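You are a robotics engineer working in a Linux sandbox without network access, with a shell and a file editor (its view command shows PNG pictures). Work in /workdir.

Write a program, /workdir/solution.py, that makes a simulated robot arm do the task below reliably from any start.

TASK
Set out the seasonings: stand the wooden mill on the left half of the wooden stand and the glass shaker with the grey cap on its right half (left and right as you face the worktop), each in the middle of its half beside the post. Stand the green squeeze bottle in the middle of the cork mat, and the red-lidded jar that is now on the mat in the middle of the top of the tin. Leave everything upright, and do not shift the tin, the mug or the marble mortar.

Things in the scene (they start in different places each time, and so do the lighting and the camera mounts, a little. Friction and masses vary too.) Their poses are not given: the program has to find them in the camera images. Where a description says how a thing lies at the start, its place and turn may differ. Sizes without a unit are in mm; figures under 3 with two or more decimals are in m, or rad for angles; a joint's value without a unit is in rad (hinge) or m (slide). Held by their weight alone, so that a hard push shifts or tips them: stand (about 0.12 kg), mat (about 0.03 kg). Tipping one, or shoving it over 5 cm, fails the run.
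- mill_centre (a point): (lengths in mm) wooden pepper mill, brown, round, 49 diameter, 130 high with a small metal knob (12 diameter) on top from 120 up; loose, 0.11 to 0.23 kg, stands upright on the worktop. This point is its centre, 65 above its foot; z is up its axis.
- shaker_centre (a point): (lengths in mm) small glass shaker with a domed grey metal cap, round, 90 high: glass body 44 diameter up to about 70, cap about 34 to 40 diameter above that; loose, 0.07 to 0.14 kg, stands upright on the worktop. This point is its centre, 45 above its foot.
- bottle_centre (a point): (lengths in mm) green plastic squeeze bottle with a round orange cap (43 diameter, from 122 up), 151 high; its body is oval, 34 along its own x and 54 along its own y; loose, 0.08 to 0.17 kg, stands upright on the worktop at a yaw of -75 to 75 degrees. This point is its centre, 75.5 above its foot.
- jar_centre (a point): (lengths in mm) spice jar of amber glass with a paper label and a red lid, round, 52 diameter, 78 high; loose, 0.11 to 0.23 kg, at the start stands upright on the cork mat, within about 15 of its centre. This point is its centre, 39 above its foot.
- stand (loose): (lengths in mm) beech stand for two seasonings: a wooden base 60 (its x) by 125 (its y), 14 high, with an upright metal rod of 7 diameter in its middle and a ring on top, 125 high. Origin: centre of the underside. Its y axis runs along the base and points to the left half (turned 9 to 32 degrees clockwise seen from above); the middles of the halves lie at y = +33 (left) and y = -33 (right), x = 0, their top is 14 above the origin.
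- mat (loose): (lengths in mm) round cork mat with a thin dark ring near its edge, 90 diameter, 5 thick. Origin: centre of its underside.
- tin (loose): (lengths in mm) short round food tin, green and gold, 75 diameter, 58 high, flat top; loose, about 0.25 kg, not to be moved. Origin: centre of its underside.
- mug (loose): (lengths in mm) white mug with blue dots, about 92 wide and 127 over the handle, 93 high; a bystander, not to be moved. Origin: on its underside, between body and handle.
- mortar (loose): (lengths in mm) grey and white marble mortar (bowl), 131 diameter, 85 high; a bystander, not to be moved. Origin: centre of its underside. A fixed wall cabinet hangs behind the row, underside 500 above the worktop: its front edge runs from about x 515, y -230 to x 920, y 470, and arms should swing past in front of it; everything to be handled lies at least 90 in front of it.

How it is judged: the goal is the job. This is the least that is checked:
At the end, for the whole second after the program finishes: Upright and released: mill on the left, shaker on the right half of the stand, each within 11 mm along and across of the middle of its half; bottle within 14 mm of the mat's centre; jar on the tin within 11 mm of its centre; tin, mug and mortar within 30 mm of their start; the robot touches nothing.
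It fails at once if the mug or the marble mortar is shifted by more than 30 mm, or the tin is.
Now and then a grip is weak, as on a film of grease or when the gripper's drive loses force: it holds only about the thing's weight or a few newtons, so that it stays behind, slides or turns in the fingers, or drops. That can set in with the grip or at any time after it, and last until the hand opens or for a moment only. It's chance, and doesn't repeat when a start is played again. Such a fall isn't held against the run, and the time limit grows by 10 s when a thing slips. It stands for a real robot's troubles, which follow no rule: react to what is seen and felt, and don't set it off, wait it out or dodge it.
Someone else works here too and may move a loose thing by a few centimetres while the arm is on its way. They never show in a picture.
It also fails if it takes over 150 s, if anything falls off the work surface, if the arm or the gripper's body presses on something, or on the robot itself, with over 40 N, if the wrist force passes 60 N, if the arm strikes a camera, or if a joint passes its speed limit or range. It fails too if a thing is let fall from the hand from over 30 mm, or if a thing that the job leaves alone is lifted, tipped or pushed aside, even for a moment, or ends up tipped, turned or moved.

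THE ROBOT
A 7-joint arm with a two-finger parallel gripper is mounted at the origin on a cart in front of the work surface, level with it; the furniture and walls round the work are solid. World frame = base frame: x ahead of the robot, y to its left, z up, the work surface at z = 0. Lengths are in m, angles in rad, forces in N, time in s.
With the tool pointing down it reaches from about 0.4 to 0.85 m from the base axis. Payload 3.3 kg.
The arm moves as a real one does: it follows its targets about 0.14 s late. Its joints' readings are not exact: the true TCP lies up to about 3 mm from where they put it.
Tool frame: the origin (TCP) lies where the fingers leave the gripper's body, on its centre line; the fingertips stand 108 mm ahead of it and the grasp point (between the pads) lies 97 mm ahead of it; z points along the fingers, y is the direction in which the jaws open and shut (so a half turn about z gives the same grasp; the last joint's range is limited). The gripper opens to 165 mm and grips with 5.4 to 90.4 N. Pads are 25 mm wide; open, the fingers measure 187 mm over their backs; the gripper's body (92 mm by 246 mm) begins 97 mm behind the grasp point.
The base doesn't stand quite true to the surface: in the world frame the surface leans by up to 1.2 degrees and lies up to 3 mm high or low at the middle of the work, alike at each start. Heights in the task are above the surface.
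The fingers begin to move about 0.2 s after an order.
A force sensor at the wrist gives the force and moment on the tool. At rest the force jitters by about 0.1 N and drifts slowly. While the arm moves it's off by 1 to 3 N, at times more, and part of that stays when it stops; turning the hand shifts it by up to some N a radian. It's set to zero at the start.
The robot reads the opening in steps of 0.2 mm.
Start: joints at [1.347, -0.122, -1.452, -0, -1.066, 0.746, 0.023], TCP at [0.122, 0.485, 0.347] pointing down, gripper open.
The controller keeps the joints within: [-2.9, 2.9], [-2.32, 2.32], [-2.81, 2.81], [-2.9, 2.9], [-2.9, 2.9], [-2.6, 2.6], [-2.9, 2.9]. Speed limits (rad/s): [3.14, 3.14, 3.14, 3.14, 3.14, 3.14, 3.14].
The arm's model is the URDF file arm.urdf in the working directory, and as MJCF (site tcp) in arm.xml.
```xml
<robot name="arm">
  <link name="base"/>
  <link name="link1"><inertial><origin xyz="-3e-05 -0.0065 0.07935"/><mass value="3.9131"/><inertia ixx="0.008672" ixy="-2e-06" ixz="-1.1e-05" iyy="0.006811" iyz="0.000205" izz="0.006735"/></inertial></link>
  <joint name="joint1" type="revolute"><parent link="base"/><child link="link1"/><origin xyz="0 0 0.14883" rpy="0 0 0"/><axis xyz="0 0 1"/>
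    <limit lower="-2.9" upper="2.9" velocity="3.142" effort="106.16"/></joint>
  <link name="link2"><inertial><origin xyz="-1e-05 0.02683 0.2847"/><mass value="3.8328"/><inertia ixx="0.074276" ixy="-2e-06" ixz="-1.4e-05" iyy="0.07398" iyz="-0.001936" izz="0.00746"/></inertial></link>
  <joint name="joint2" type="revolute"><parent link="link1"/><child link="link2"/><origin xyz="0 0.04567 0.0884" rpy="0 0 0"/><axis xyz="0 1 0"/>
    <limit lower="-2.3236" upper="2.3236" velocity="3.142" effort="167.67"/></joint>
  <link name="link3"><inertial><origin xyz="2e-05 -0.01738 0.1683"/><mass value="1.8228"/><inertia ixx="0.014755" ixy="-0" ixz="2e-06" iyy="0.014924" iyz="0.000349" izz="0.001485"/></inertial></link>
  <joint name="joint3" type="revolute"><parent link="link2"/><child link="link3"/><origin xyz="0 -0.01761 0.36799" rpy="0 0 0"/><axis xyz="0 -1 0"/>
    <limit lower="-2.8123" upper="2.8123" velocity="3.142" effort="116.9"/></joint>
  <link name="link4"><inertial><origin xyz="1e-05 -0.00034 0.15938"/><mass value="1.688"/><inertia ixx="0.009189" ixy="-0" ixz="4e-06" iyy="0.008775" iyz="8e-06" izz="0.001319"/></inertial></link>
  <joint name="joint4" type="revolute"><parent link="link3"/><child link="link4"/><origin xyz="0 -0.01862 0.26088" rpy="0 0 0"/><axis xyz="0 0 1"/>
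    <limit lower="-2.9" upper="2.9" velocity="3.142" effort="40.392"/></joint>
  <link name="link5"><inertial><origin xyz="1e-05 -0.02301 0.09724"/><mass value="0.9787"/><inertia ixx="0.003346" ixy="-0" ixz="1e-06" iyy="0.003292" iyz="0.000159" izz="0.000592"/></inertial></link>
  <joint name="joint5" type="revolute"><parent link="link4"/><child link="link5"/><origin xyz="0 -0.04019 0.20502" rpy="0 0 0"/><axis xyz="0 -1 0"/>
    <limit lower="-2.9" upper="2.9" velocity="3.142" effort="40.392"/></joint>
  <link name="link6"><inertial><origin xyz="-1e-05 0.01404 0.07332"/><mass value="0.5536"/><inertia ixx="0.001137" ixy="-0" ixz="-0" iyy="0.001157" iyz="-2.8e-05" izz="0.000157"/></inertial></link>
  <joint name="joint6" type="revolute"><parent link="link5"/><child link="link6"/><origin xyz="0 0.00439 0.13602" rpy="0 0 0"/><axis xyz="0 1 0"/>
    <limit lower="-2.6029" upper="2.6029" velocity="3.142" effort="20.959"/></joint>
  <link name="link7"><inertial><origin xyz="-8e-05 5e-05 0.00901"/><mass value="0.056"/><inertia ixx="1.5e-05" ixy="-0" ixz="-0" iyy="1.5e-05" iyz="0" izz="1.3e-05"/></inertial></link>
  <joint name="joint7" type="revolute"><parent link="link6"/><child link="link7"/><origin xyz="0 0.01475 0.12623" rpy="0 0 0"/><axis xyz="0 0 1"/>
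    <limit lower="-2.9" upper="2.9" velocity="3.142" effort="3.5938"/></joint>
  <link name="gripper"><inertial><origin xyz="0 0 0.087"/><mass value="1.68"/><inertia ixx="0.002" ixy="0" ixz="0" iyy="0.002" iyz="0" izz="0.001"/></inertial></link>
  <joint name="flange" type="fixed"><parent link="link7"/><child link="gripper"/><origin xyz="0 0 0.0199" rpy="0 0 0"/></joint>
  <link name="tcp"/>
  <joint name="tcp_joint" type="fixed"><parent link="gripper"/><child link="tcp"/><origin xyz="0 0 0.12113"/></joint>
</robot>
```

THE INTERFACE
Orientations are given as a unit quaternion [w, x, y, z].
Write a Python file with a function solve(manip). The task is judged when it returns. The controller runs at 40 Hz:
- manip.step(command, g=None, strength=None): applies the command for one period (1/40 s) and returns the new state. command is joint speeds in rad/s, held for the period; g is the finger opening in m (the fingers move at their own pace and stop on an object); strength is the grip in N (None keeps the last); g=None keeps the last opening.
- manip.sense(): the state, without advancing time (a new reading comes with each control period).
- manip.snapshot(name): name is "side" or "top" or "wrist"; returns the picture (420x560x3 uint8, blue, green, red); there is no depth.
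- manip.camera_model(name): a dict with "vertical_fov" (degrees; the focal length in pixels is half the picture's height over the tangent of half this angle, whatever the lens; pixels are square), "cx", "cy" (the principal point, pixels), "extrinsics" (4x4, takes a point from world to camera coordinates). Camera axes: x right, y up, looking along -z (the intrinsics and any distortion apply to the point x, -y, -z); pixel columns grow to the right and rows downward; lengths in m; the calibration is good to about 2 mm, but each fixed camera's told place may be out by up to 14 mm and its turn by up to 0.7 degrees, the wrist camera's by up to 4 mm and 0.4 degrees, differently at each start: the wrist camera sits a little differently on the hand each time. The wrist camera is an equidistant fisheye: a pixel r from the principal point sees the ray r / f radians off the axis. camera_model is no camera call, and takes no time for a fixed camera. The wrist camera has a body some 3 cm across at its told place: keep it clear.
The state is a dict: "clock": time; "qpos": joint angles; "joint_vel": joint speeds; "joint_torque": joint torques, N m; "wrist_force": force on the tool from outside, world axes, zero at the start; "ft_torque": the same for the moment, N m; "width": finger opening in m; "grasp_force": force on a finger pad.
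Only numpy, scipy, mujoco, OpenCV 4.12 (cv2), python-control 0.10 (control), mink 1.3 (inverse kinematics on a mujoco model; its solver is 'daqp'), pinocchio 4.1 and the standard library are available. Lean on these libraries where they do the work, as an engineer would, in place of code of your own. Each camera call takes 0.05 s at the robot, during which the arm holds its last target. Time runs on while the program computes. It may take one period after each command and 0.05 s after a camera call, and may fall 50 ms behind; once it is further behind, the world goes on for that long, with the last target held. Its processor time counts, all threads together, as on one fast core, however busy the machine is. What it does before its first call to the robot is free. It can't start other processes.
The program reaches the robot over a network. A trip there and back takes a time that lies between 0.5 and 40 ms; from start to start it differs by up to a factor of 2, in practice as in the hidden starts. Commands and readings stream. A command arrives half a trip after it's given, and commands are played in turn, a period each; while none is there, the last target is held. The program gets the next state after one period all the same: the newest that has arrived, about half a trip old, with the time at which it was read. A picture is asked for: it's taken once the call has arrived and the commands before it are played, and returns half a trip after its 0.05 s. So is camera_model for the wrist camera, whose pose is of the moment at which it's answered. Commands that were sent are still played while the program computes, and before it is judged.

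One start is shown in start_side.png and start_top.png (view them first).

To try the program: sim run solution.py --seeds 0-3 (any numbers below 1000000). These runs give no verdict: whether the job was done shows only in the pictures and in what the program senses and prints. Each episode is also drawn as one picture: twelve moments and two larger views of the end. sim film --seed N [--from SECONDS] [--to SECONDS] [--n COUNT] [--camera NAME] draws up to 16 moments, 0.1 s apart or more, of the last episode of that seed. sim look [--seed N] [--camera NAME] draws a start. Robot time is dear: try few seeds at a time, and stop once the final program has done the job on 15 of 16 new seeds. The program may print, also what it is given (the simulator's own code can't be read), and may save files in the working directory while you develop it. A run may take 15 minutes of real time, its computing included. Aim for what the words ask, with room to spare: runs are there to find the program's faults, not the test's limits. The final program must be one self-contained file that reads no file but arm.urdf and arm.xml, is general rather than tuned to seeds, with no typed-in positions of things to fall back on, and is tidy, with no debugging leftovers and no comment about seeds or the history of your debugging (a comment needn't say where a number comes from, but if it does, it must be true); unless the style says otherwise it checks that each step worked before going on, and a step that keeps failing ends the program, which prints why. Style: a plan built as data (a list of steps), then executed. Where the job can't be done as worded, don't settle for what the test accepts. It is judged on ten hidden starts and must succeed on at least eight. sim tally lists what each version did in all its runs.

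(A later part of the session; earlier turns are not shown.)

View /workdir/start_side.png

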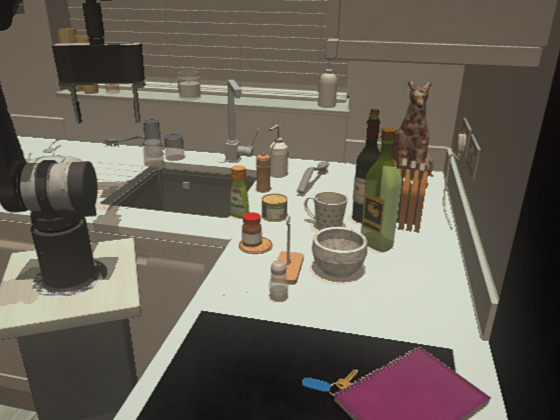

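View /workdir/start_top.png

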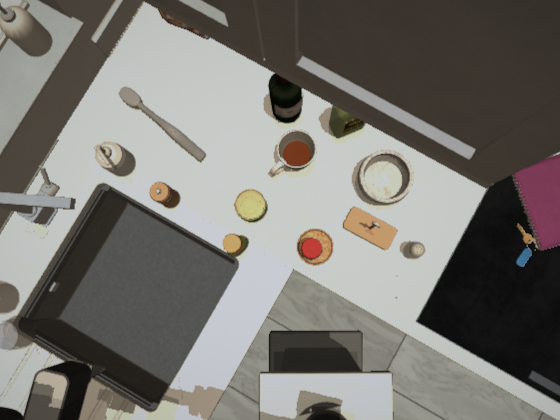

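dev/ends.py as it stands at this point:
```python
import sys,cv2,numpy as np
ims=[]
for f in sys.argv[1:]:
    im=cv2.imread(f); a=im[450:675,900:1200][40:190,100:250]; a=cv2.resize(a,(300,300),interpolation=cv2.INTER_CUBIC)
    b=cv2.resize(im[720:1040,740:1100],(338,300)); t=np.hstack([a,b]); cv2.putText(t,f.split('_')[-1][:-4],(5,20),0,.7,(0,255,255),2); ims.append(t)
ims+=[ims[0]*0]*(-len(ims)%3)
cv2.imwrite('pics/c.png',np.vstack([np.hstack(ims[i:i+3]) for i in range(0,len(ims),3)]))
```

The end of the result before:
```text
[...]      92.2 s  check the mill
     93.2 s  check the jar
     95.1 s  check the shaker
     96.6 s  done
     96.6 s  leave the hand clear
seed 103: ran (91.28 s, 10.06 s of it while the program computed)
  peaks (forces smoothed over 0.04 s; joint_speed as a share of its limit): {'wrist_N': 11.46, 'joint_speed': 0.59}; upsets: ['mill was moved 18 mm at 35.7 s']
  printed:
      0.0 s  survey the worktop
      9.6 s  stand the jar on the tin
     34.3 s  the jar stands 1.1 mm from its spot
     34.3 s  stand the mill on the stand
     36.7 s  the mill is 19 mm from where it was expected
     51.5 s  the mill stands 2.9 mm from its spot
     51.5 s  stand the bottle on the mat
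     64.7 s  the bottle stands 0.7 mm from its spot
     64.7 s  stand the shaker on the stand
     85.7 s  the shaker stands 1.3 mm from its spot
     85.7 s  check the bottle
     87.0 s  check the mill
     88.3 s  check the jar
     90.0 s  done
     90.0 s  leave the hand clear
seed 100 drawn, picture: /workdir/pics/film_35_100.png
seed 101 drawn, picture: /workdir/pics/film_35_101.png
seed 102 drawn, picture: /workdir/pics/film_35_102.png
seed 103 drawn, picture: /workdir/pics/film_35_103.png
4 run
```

```bash
cd /workdir && sim film --seed 101 --from 37 --to 52 --n 16 --camera side; OMP_NUM_THREADS=1 python dev/ends.py pics/film_35_*; sim tally | tail -30
```

```text
picture: /workdir/pics/part_4_101.png
version 1, dev/p0.py: 2 runs, on seeds 0-1; peak wrist force 0 N, highest fall 0 mm, largest shift of a thing to be left alone 0 mm
version 2, dev/p1.py: 3 runs, on seeds 0-2; peak wrist force 5 N, highest fall 0 mm, largest shift of a thing to be left alone 0 mm
version 3, dev/rec.py: 2 runs, on seeds 0-1; peak wrist force 12 N, highest fall 0 mm, largest shift of a thing to be left alone 0 mm
version 4, dev/rec.py: 4 runs, on seeds 2-5; peak wrist force 23 N, highest fall 0 mm, largest shift of a thing to be left alone 96 mm
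version 5, dev/rec.py: 6 runs, on seeds 4-9; peak wrist force 15 N, highest fall 0 mm, largest shift of a thing to be left alone 0 mm
version 6, dev/rec.py: 8 runs, on seeds 10-17; peak wrist force 16 N, highest fall 0 mm, largest shift of a thing to be left alone 0 mm
version 7, dev/rec.py: 2 runs, on seeds 18-19; peak wrist force 34 N, highest fall 19 mm, largest shift of a thing to be left alone 0 mm
version 8, dev/rec.py: 1 runs, on seeds 20; peak wrist force 12 N, highest fall 0 mm, largest shift of a thing to be left alone 0 mm
version 9, dev/rec.py: 2 runs, on seeds 18-19; peak wrist force 31 N, highest fall 26 mm, largest shift of a thing to be left alone 0 mm
version 10, dev/rec.py: 1 runs, on seeds 20; peak wrist force 16 N, highest fall 0 mm, largest shift of a thing to be left alone 0 mm
version 11, solution.py as it stands: 4 runs, on seeds 100-103; peak wrist force 16 N, highest fall 0 mm, largest shift of a thing to be left alone 0 mm
```

View /workdir/pics/part_4_101.png

View /workdir/pics/c.png

```bash
cd /workdir && ls -lt pics | head -80; grep -rl "upsets" /tmp/bash_jobs.*/*/stdout 2>/dev/null | xargs ls -tr | xargs grep -h -E "^seed [0-9]+: |upsets|peaks" | cut -c1-330
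```

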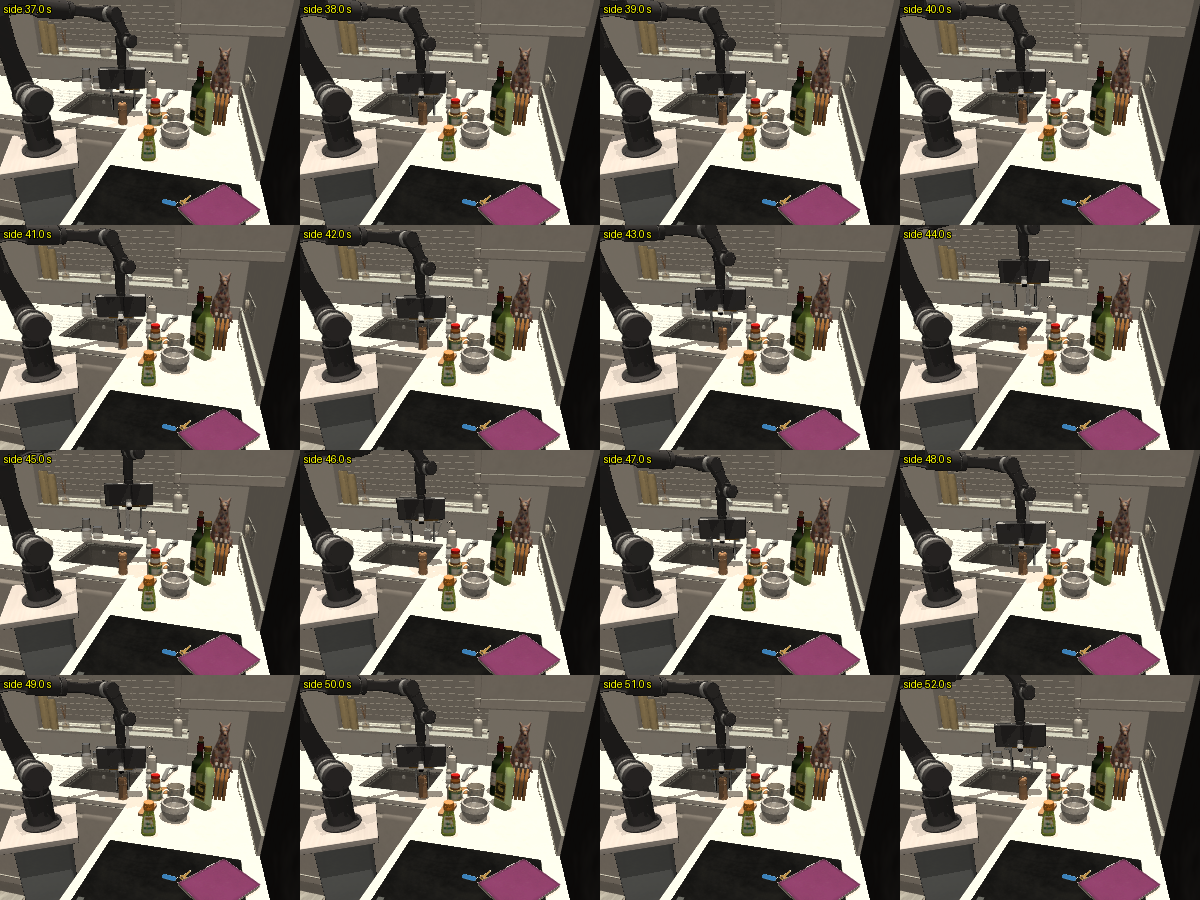

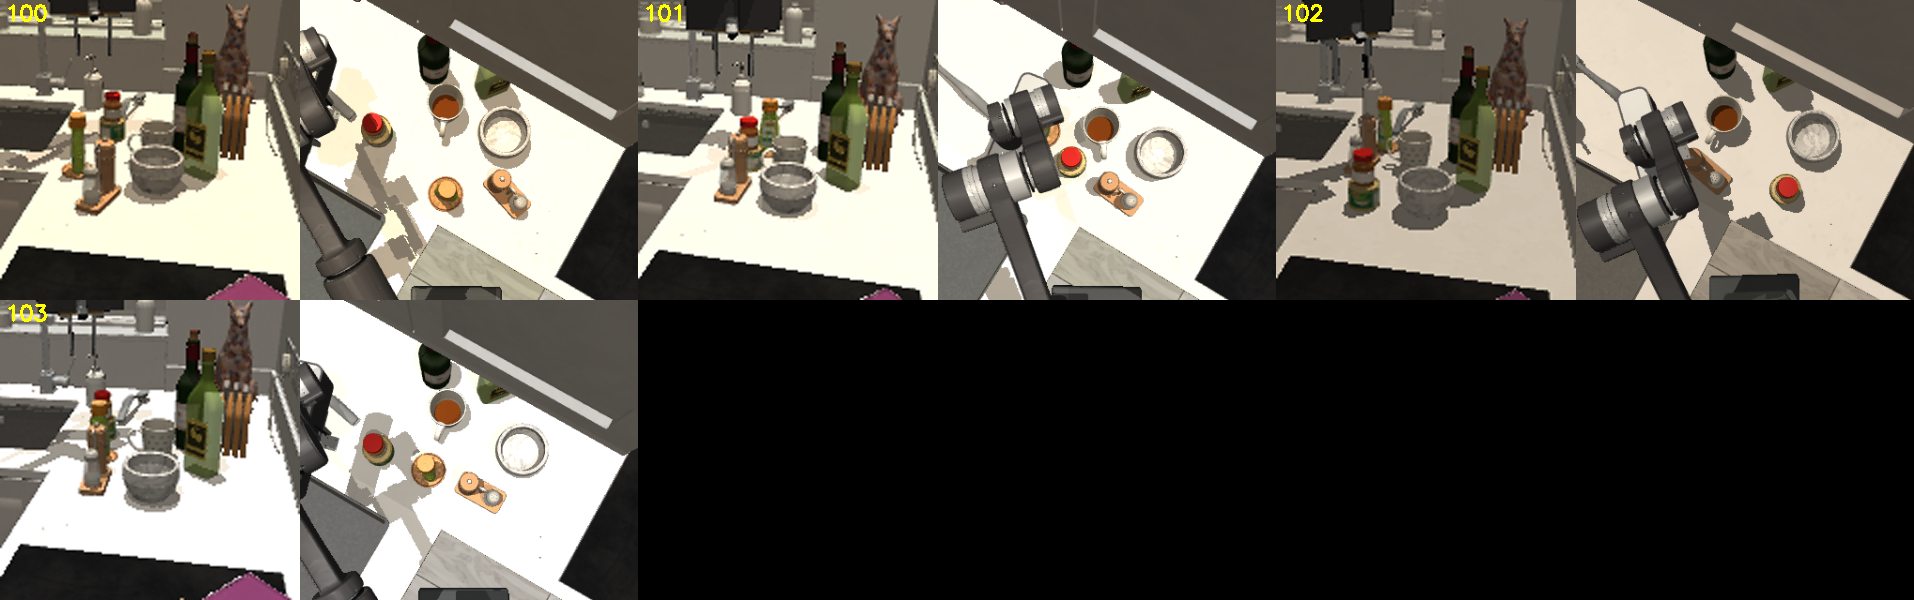

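```text
total 45308
-rw-r--r-- 1 agent agent  878017 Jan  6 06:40 c.png
-rw-r--r-- 1 agent agent  427964 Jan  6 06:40 part_4_101.png
-rw-r--r-- 1 agent agent  726292 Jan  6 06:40 film_35_103.png
-rw-r--r-- 1 agent agent  751611 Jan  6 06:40 film_35_102.png
-rw-r--r-- 1 agent agent  765785 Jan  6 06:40 film_35_101.png
-rw-r--r-- 1 agent agent  777554 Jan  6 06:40 film_35_100.png
-rw-r--r-- 1 agent agent  739830 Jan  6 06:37 film_31_20.png
-rw-r--r-- 1 agent agent  790794 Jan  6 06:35 film_30_19.png
-rw-r--r-- 1 agent agent  752234 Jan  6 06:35 film_30_18.png
-rw-r--r-- 1 agent agent 1291465 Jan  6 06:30 a.png
-rw-r--r-- 1 agent agent  166239 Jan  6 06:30 b.png
-rw-r--r-- 1 agent agent  953437 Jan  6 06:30 a2.png
-rw-r--r-- 1 agent agent  240399 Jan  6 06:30 b2.png
-rw-r--r-- 1 agent agent  446213 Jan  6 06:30 part_3_20.png
-rw-r--r-- 1 agent agent  478645 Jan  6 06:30 part_2_18.png
-rw-r--r-- 1 agent agent  640763 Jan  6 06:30 part_1_18.png
-rw-r--r-- 1 agent agent  759278 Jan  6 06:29 film_28_20.png
-rw-r--r-- 1 agent agent  788212 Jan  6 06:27 film_27_19.png
-rw-r--r-- 1 agent agent  755303 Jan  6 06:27 film_27_18.png
-rw-r--r-- 1 agent agent  738753 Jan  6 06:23 film_25_17.png
-rw-r--r-- 1 agent agent  740170 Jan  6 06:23 film_25_16.png
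-rw-r--r-- 1 agent agent  712375 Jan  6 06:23 film_25_15.png
-rw-r--r-- 1 agent agent  782131 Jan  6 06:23 film_25_14.png
-rw-r--r-- 1 agent agent  767165 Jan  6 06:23 film_25_13.png
-rw-r--r-- 1 agent agent  699270 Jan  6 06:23 film_25_12.png
-rw-r--r-- 1 agent agent  769863 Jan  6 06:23 film_25_11.png
-rw-r--r-- 1 agent agent  772731 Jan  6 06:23 film_25_10.png
-rw-r--r-- 1 agent agent  701998 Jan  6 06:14 film_17_9.png
-rw-r--r-- 1 agent agent  767611 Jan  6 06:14 film_17_8.png
-rw-r--r-- 1 agent agent  732045 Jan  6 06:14 film_17_7.png
-rw-r--r-- 1 agent agent  733733 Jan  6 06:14 film_17_6.png
-rw-r--r-- 1 agent agent  706015 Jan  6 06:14 film_17_5.png
-rw-r--r-- 1 agent agent  732800 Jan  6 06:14 film_17_4.png
-rw-r--r-- 1 agent agent 1103268 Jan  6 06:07 a4.png
-rw-r--r-- 1 agent agent  454417 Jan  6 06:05 part_0_4.png
-rw-r--r-- 1 agent agent 2802746 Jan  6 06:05 a5.png
-rw-r--r-- 1 agent agent  125337 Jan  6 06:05 b5.png
-rw-r--r-- 1 agent agent  716121 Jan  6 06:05 film_11_5.png
-rw-r--r-- 1 agent agent  751600 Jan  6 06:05 film_11_4.png
-rw-r--r-- 1 agent agent  754823 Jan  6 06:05 film_11_3.png
-rw-r--r-- 1 agent agent  777879 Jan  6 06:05 film_11_2.png
-rw-r--r-- 1 agent agent  758502 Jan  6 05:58 film_7_1.png
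-rw-r--r-- 1 agent agent  707825 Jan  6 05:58 film_7_0.png
-rw-r--r-- 1 agent agent 2850447 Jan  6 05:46 s505.png
-rw-r--r-- 1 agent agent 2715812 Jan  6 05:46 s50.png
-rw-r--r-- 1 agent agent 2783131 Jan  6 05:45 s780.png
-rw-r--r-- 1 agent agent  723652 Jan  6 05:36 film_5_2.png
-rw-r--r-- 1 agent agent  705820 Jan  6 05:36 film_5_1.png
-rw-r--r-- 1 agent agent  688460 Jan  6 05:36 film_5_0.png
-rw-r--r-- 1 agent agent 2111911 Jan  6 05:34 m.png
-rw-r--r-- 1 agent agent  344546 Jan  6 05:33 look_4.png
-rw-r--r-- 1 agent agent  315336 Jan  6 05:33 look_3.png
-rw-r--r-- 1 agent agent  309697 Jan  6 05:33 look_2.png
-rw-r--r-- 1 agent agent  310275 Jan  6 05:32 look_1.png
grep: looks: Is a directory
grep: dev: Is a directory
grep: data: Is a directory
grep: pics: Is a directory
```

View /workdir/pics/film_11_4.png

View /workdir/pics/film_11_5.png

View /workdir/pics/film_11_2.png

View /workdir/pics/film_11_3.png

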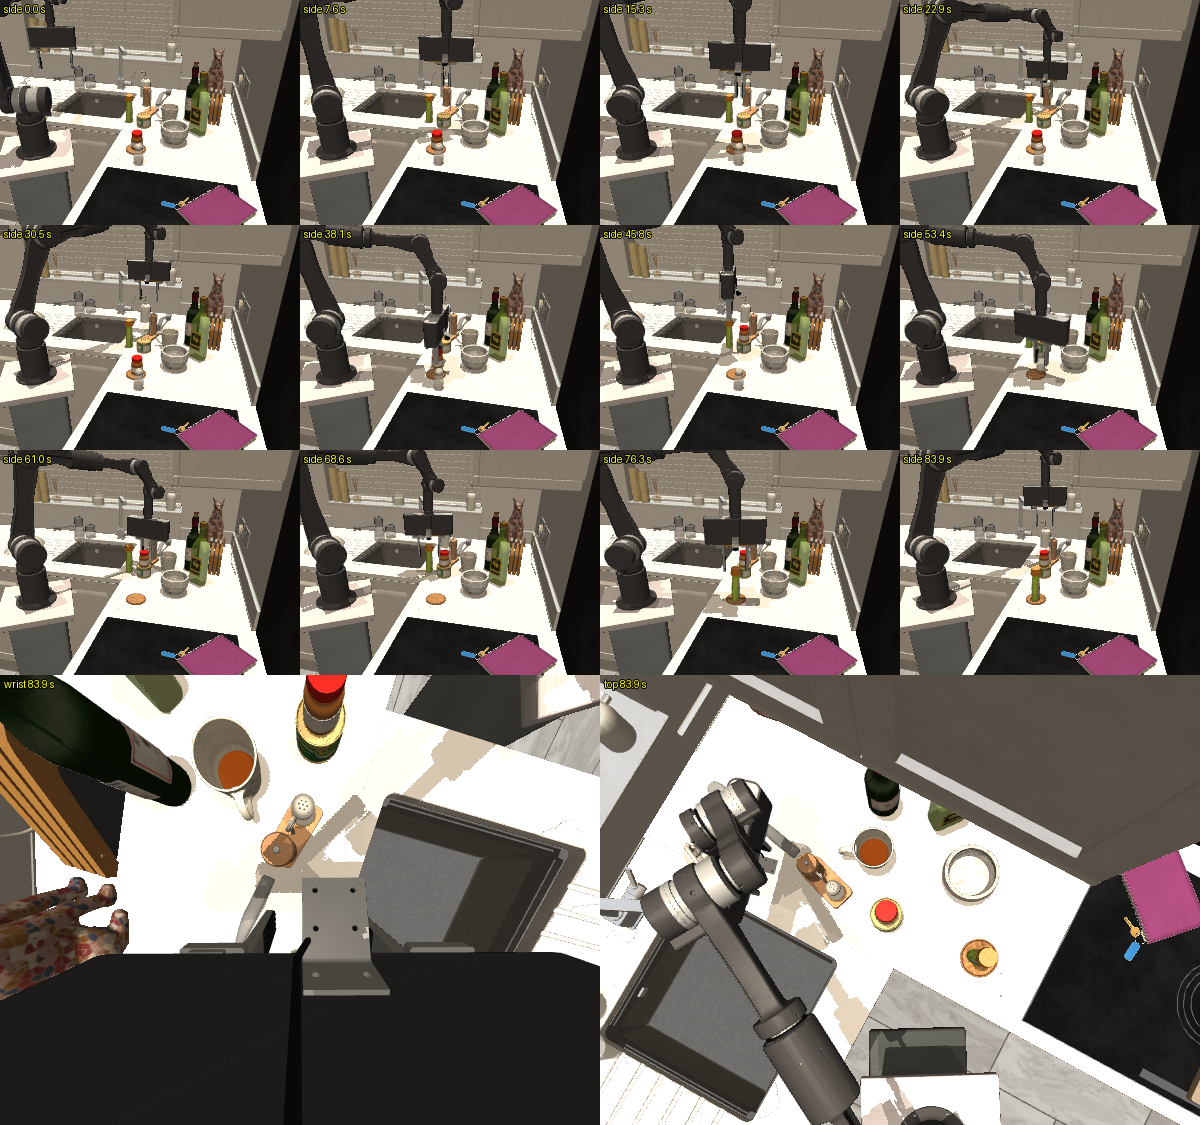

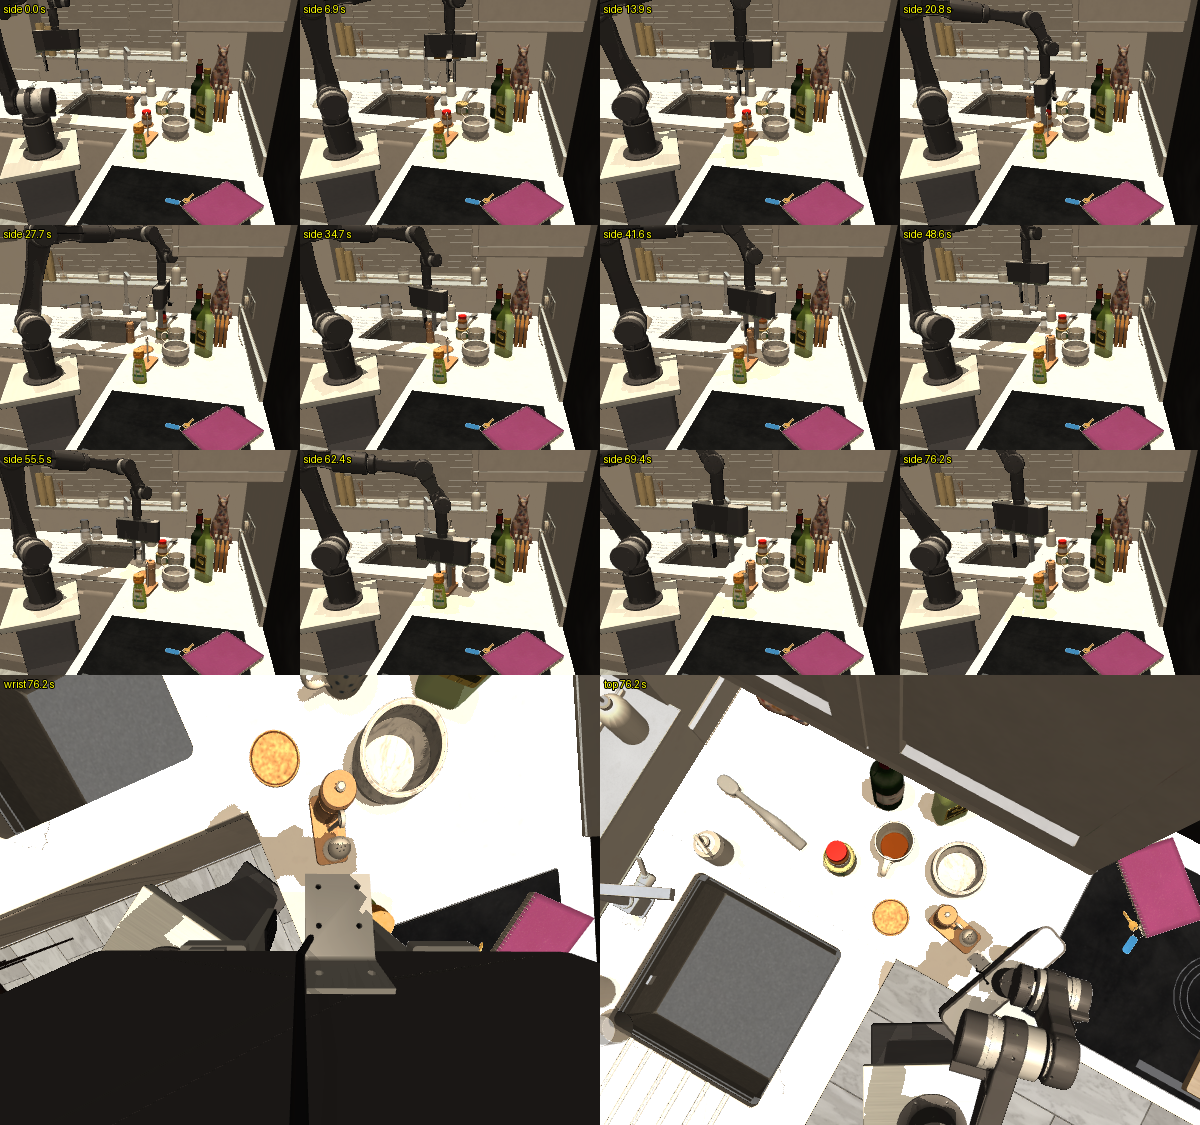

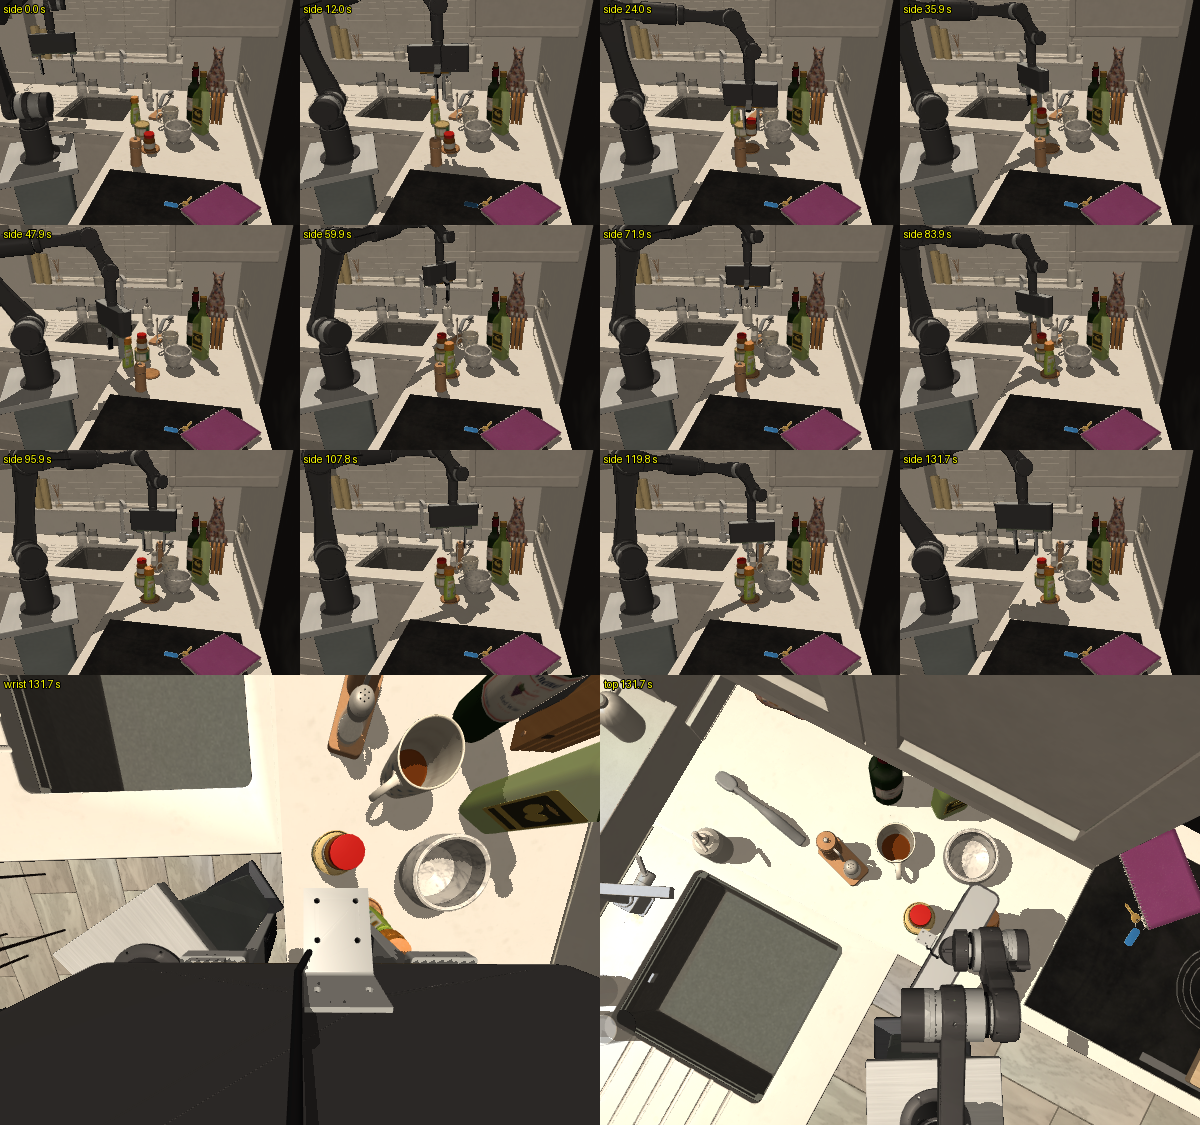

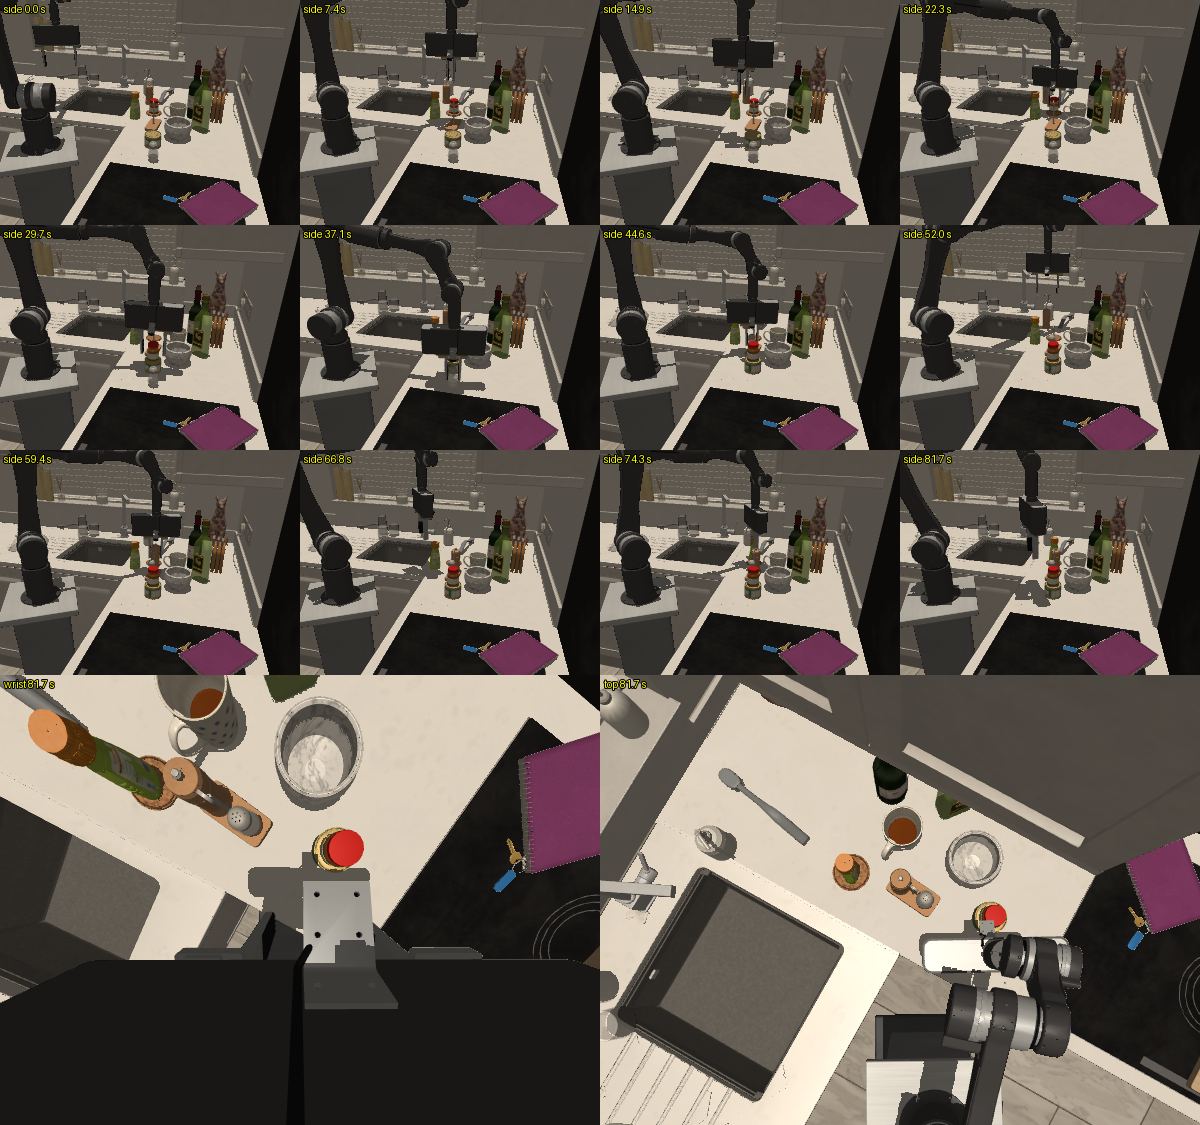

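```bash
cd /workdir && ls looks | head -8; for s in 2 3 4 5; do sim look --seed $s --camera top; done; sim tally --help | head -20; sim --help | head -30
```

```text
side_0.png
side_1.png
side_10.png
side_11.png
side_12.png
side_13.png
side_14.png
side_15.png
picture: /workdir/pics/look_109.png
picture: /workdir/pics/look_110.png
picture: /workdir/pics/look_111.png
picture: /workdir/pics/look_112.png
usage: sim tally [-h] [program]

positional arguments:
  program

options:
  -h, --help  show this help message and exit
usage: sim [-h] {run,look,film,tally} ...

positional arguments:
  {run,look,film,tally}

options:
  -h, --help            show this help message and exit
```

```bash
cd /workdir && python -c "
import cv2,numpy as np
rows=[]
for s,l in zip((2,3,4,5),(109,110,111,112)):
    a=cv2.imread(f'pics/look_{l}.png'); f=cv2.imread(f'pics/film_11_{s}.png')[675:,600:]
    a=cv2.resize(a,(600,450)); rows.append(np.hstack([a,f,cv2.addWeighted(a,.5,f,.5,0)])[30:350])
cv2.imwrite('pics/d.png',np.vstack(rows))"
```

View /workdir/pics/d.png

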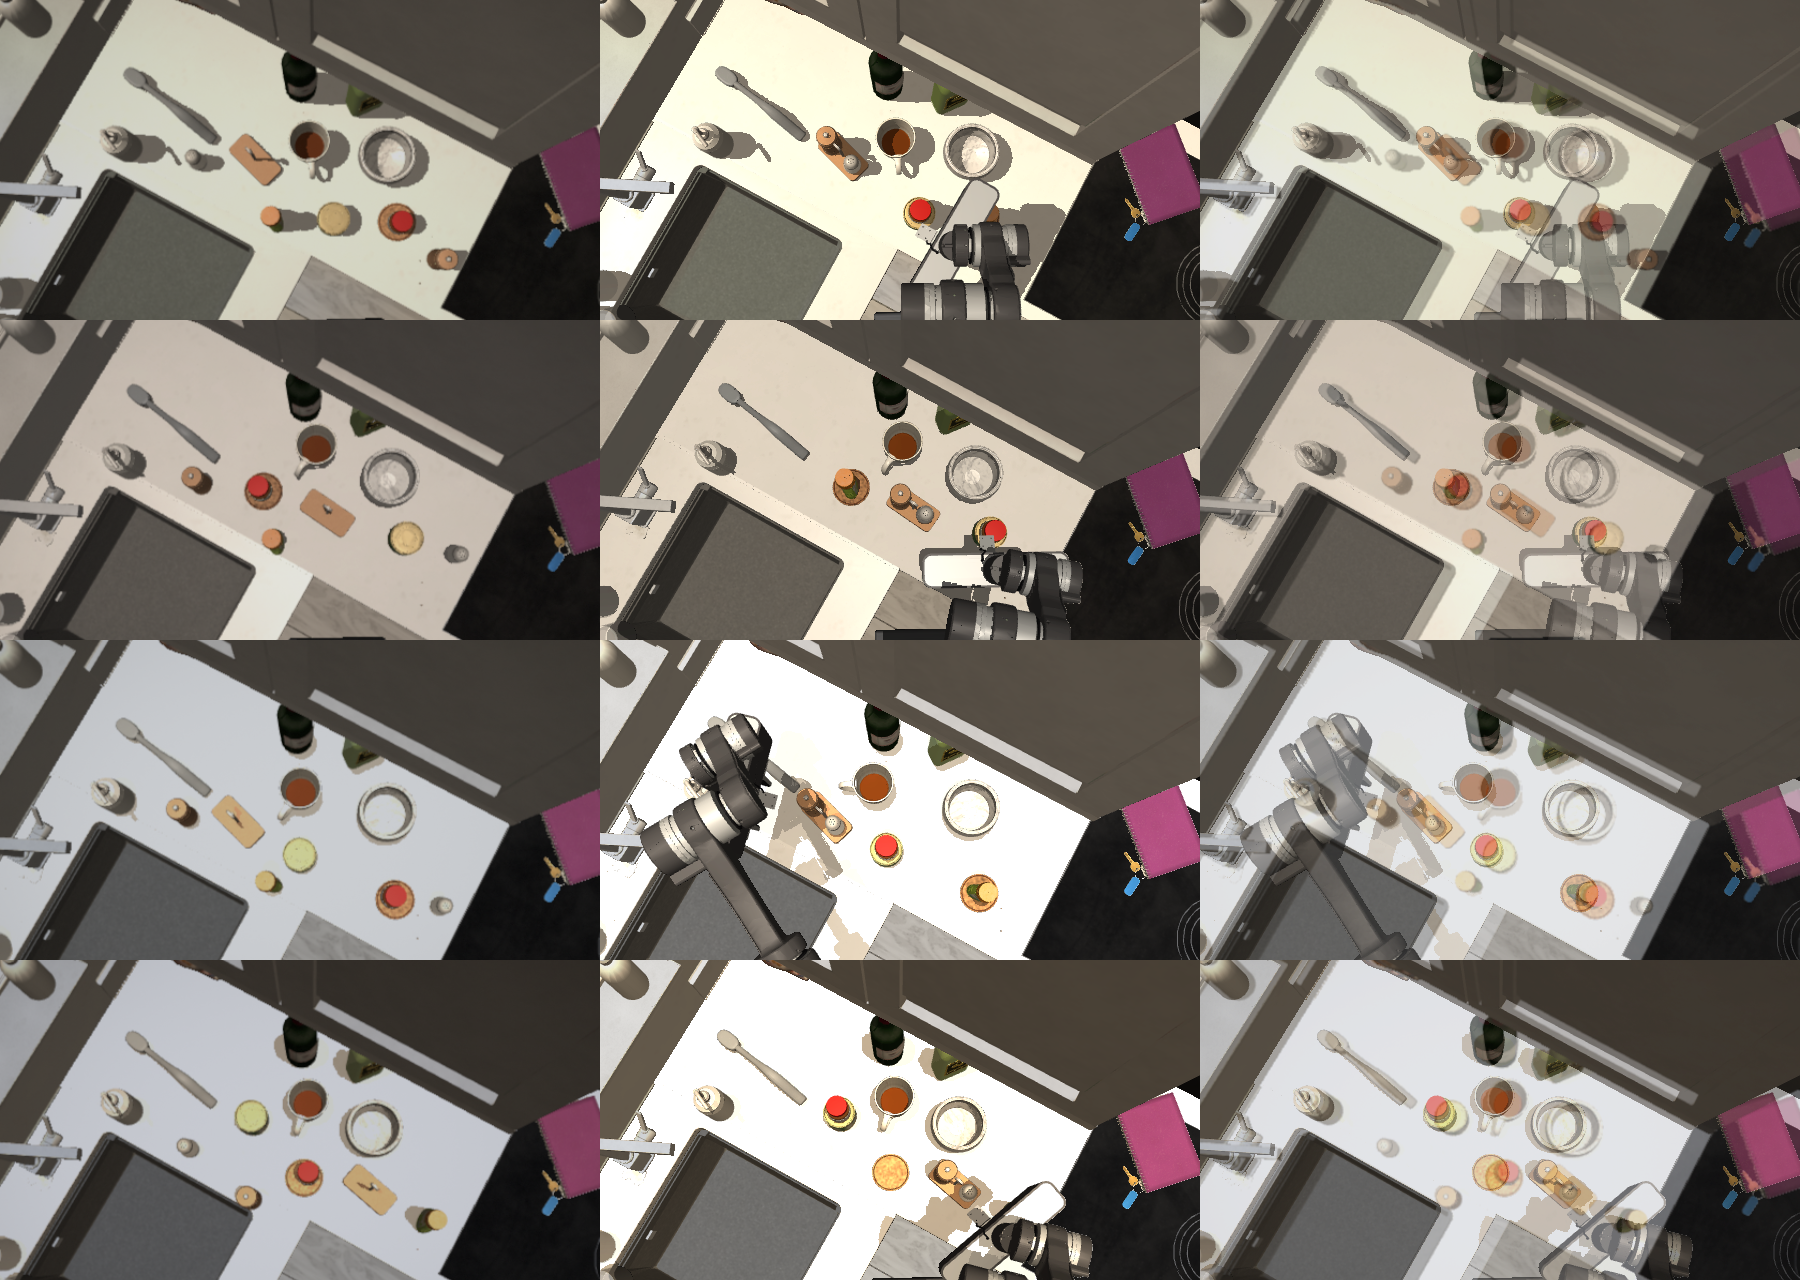

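```bash
cd /workdir && ls -lt --time-style=full-iso data | tail -40; cat dev/show.py; cat dev/tail.py; ls -l dev
```

View /workdir/pics/a4.png

```text
total 458056
-rw-r--r-- 1 agent agent 26100761 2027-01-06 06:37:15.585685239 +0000 r26341.pkl
-rw-r--r-- 1 agent agent 30199623 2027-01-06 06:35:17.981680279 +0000 r32097.pkl
-rw-r--r-- 1 agent agent 16694876 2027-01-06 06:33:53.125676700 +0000 r42030.pkl
-rw-r--r-- 1 agent agent 20780518 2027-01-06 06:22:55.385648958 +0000 r31824.pkl
-rw-r--r-- 1 agent agent 19836906 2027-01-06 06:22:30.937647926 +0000 r82102.pkl
-rw-r--r-- 1 agent agent 19202194 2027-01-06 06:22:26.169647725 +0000 r46030.pkl
-rw-r--r-- 1 agent agent 19887910 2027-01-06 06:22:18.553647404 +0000 r14030.pkl
-rw-r--r-- 1 agent agent 22296290 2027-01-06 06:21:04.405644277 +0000 r73927.pkl
-rw-r--r-- 1 agent agent 20717422 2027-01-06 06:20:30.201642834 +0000 r28487.pkl
-rw-r--r-- 1 agent agent 19153104 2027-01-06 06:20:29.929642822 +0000 r33279.pkl
-rw-r--r-- 1 agent agent 20835878 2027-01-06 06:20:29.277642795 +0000 r55771.pkl
-rw-r--r-- 1 agent agent 19181950 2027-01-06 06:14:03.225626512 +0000 r60197.pkl
-rw-r--r-- 1 agent agent 19227074 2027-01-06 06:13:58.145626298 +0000 r50622.pkl
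-rw-r--r-- 1 agent agent 22342060 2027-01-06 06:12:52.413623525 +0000 r68075.pkl
-rw-r--r-- 1 agent agent 19247539 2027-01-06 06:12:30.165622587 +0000 r76272.pkl
-rw-r--r-- 1 agent agent 19270424 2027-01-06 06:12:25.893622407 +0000 r99907.pkl
-rw-r--r-- 1 agent agent 19133489 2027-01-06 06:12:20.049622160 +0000 r8939.pkl
-rw-r--r-- 1 agent agent 27847011 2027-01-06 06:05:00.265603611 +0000 r83505.pkl
-rw-r--r-- 1 agent agent 18391469 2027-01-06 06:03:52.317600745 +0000 r13810.pkl
-rw-r--r-- 1 agent agent 19918894 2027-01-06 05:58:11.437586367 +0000 r72780.pkl
-rw-r--r-- 1 agent agent 18250267 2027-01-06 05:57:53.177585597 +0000 r85050.pkl
-rw-r--r-- 1 agent agent 10161166 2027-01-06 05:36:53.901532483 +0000 s505.pkl
-rw-r--r-- 1 agent agent 10161166 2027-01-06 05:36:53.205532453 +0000 s780.pkl
-rw-r--r-- 1 agent agent 10161166 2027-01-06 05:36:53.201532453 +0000 s50.pkl
import sys,pickle;sys.path.insert(0,'.')
from solution import *
import solution
np.set_printoptions(precision=3,suppress=True,linewidth=170)
def load(k): return pickle.load(open(f'data/r{k}.pkl','rb'))
def view(r,p): return View(p['img'],r['model'],p['pose'],p['hand'],p['width'])
def pics(r,t0,t1,out='pics/a.png'):
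    ims=[]
    for p in r['pics']:
        if not t0<=p['t']<=t1: continue
        v=view(r,p); im=p['img'].copy(); P=p.get('after',{})
        for d,part,o,px in v.silhouettes(P):
            if part.colour:
                for q in px[::2]: cv2.circle(im,tuple(map(int,np.round(q))),1,(255,0,0),-1)
        txt=f"{p['t']:.1f} "
        for n in p['wanted']:
            f=Finder(n,[v],P).scan(P[n],0,.001); txt+=f"{n} {f.score:.2f}/{f.seen:.2f} d{np.linalg.norm(P[n][:2,3]-p['before'][n][:2,3])*1e3:.1f} "
        im=im[:310,40:520].copy(); cv2.putText(im,txt,(3,303),0,.48,(0,255,255)); ims.append(im)
    ims+= [ims[0]*0]*(-len(ims)%4)
    cv2.imwrite(out,np.vstack([np.hstack(ims[i:i+4]) for i in range(0,len(ims),4)]))
def trace(r,t0,t1,out='pics/b.png'):
    L=[l for l in r['log'] if t0<=l['clock']<=t1 and l['hand'] is not None]; t=np.array([l['clock'] for l in L]); X=(t-t0)/(t1-t0)*1800
    F=np.array([l['wrist_force'] for l in L]); H=np.array([l['hand'] for l in L])
    rows=[(F[:,2:],-4,6,'Fz',1),(F[:,:2],-10,10,'Fxy',2),(np.array([[l['width']*1e3,l['grasp_force']] for l in L]),0,70,'w,gf',10),(H[:,:3],0,.6,'xyz',.1)]
    im=np.full((1000,1800,3),255,np.uint8)
    for s in np.arange(np.ceil(t0),t1): x=int((s-t0)/(t1-t0)*1800); im[:,x]=225; cv2.putText(im,f'{s:.0f}',(x,995),0,.4,(0,0,0))
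    for k,(D,a,b,n,g) in enumerate(rows):
        Y=lambda v:250*(k+1)-250*np.clip((v-a)/(b-a),0,1)
        for v in np.arange(a,b,g): im[int(Y(v))-1]=225; cv2.putText(im,f'{v:.1f}',(0,int(Y(v))),0,.35,(0,0,0))
        cv2.putText(im,n,(40,250*k+20),0,.6,(0,0,0))
        for j in range(D.shape[1]): cv2.polylines(im,[np.c_[X,Y(D[:,j])].astype(np.int32)],False,[(0,0,255),(0,150,0),(255,0,0)][j])
    cv2.imwrite(out,im)
if __name__=='__main__':
    r=load(sys.argv[1]); a,b=map(float,sys.argv[2:4]); trace(r,a,b)
    if len(sys.argv)>4: a,b=map(float,sys.argv[4:6])
    pics(r,a,b); print(r['mount'][:3,3])


# ---- development recorder (not part of the solution)
import pickle, zlib, traceback, time
_solve = solve
class _Rec:
    def __init__(s, m): s.m = m; s.log = []; s.pics = []; s.robot = None
    def step(s, c, g=None, f=None):
        st = s.m.step(c, g, f); r = s.robot
        s.log.append(dict(st, g=g, lost=None if r is None or not r.held else r.arm.lift_force(4)-r.arm.usual_lift(), weight=r and r.weight, hand=None if r is None else r.arm.hand, held=None if r is None else r.held)); return st
    def sense(s): return s.m.sense()
    def camera_model(s, n): return s.m.camera_model(n)
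    def snapshot(s, n):
        im = s.m.snapshot(n); s.last = im; return im
def solve(manip):
    rec = _Rec(manip); oi, op, ol, os_ = Robot.__init__, Robot.picture, Robot.look, Robot.say
    said = []
    def init(self, m): oi(self, m); rec.robot = self
    def picture(self):
        v = op(self); rec.pics.append(dict(img=rec.last, pose=v.pose.copy(), hand=self.arm.frame(), width=self.arm.state['width'], t=self.arm.state['clock'], before=dict(self.poses), held=self.held, wanted=())); return v
    def look(self, *w):
        r = ol(self, *w); rec.pics[-1].update(after=dict(self.poses), wanted=w, missing=r); return r
    def say(self, t): said.append((self.arm.state['clock'], t)); os_(self, t)
    Robot.__init__, Robot.picture, Robot.look, Robot.say = init, picture, look, say
    globals().get('_hook', lambda r: None)(rec)
    try: _solve(rec)
    except Exception: print(traceback.format_exc())
    finally:
        key = zlib.crc32(manip.camera_model('top')['extrinsics'].tobytes()) % 100000
        print('rec', key)
        pickle.dump(dict(log=rec.log, pics=rec.pics, said=said, model=rec.robot.model, mount=rec.robot.mount_error, poses=rec.robot.poses), open(f'data/r{key}.pkl', 'wb'))
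total 228
-rw-r--r-- 1 agent agent  1645 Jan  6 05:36 base.py
-rw-r--r-- 1 agent agent  7994 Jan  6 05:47 cal.pkl
-rw-r--r-- 1 agent agent  2071 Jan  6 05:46 cal.py
-rw-r--r-- 1 agent agent  1049 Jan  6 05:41 col.py
-rw-r--r-- 1 agent agent  1116 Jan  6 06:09 cov.py
-rw-r--r-- 1 agent agent   321 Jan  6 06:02 ed.py
-rw-r--r-- 1 agent agent   444 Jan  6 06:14 ends.py
-rw-r--r-- 1 agent agent  1346 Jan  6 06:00 fz.py
-rw-r--r-- 1 agent agent  1516 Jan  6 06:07 fz2.py
-rw-r--r-- 1 agent agent  4576 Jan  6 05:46 init.pkl
-rw-r--r-- 1 agent agent   556 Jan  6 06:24 inj1.py
-rw-r--r-- 1 agent agent   247 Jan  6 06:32 inj2.py
-rw-r--r-- 1 agent agent   590 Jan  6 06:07 lost.py
-rw-r--r-- 1 agent agent   213 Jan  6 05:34 mont.py
-rw-r--r-- 1 agent agent  1392 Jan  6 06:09 mug.py
-rw-r--r-- 1 agent agent  1977 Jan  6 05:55 off.py
-rw-r--r-- 1 agent agent   198 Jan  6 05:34 p0.py
-rw-r--r-- 1 agent agent  2408 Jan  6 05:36 p1.py
-rw-r--r-- 1 agent agent   537 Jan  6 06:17 plans.py
-rw-r--r-- 1 agent agent 55440 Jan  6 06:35 rec.py
-rw-r--r-- 1 agent agent  1054 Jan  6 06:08 reg.py
-rwxr-xr-x 1 agent agent   100 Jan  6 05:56 run.sh
-rw-r--r-- 1 agent agent  2440 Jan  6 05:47 shape.py
-rw-r--r-- 1 agent agent  1512 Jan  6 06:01 shape2.py
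-rw-r--r-- 1 agent agent   679 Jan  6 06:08 shk.py
-rw-r--r-- 1 agent agent  2233 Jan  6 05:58 show.py
-rw-r--r-- 1 agent agent  1065 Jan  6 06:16 st.py
-rw-r--r-- 1 agent agent  1186 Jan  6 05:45 t1.py
-rw-r--r-- 1 agent agent   851 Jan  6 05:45 t2.py
-rw-r--r-- 1 agent agent   923 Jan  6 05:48 t3.py
-rw-r--r-- 1 agent agent  1188 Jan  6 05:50 t4.py
-rw-r--r-- 1 agent agent  1175 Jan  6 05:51 t5.py
-rw-r--r-- 1 agent agent  1798 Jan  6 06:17 tail.py
-rw-r--r-- 1 agent agent  1480 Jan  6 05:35 tri.py
-rw-r--r-- 1 agent agent   496 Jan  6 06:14 up.py
-rw-r--r-- 1 agent agent   851 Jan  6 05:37 v.py
-rw-r--r-- 1 agent agent  1110 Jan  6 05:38 v2.py
-rw-r--r-- 1 agent agent  1032 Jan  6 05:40 v3.py
-rw-r--r-- 1 agent agent 10871 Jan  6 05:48 vis.py
-rw-r--r-- 1 agent agent   289 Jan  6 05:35 z.py
```

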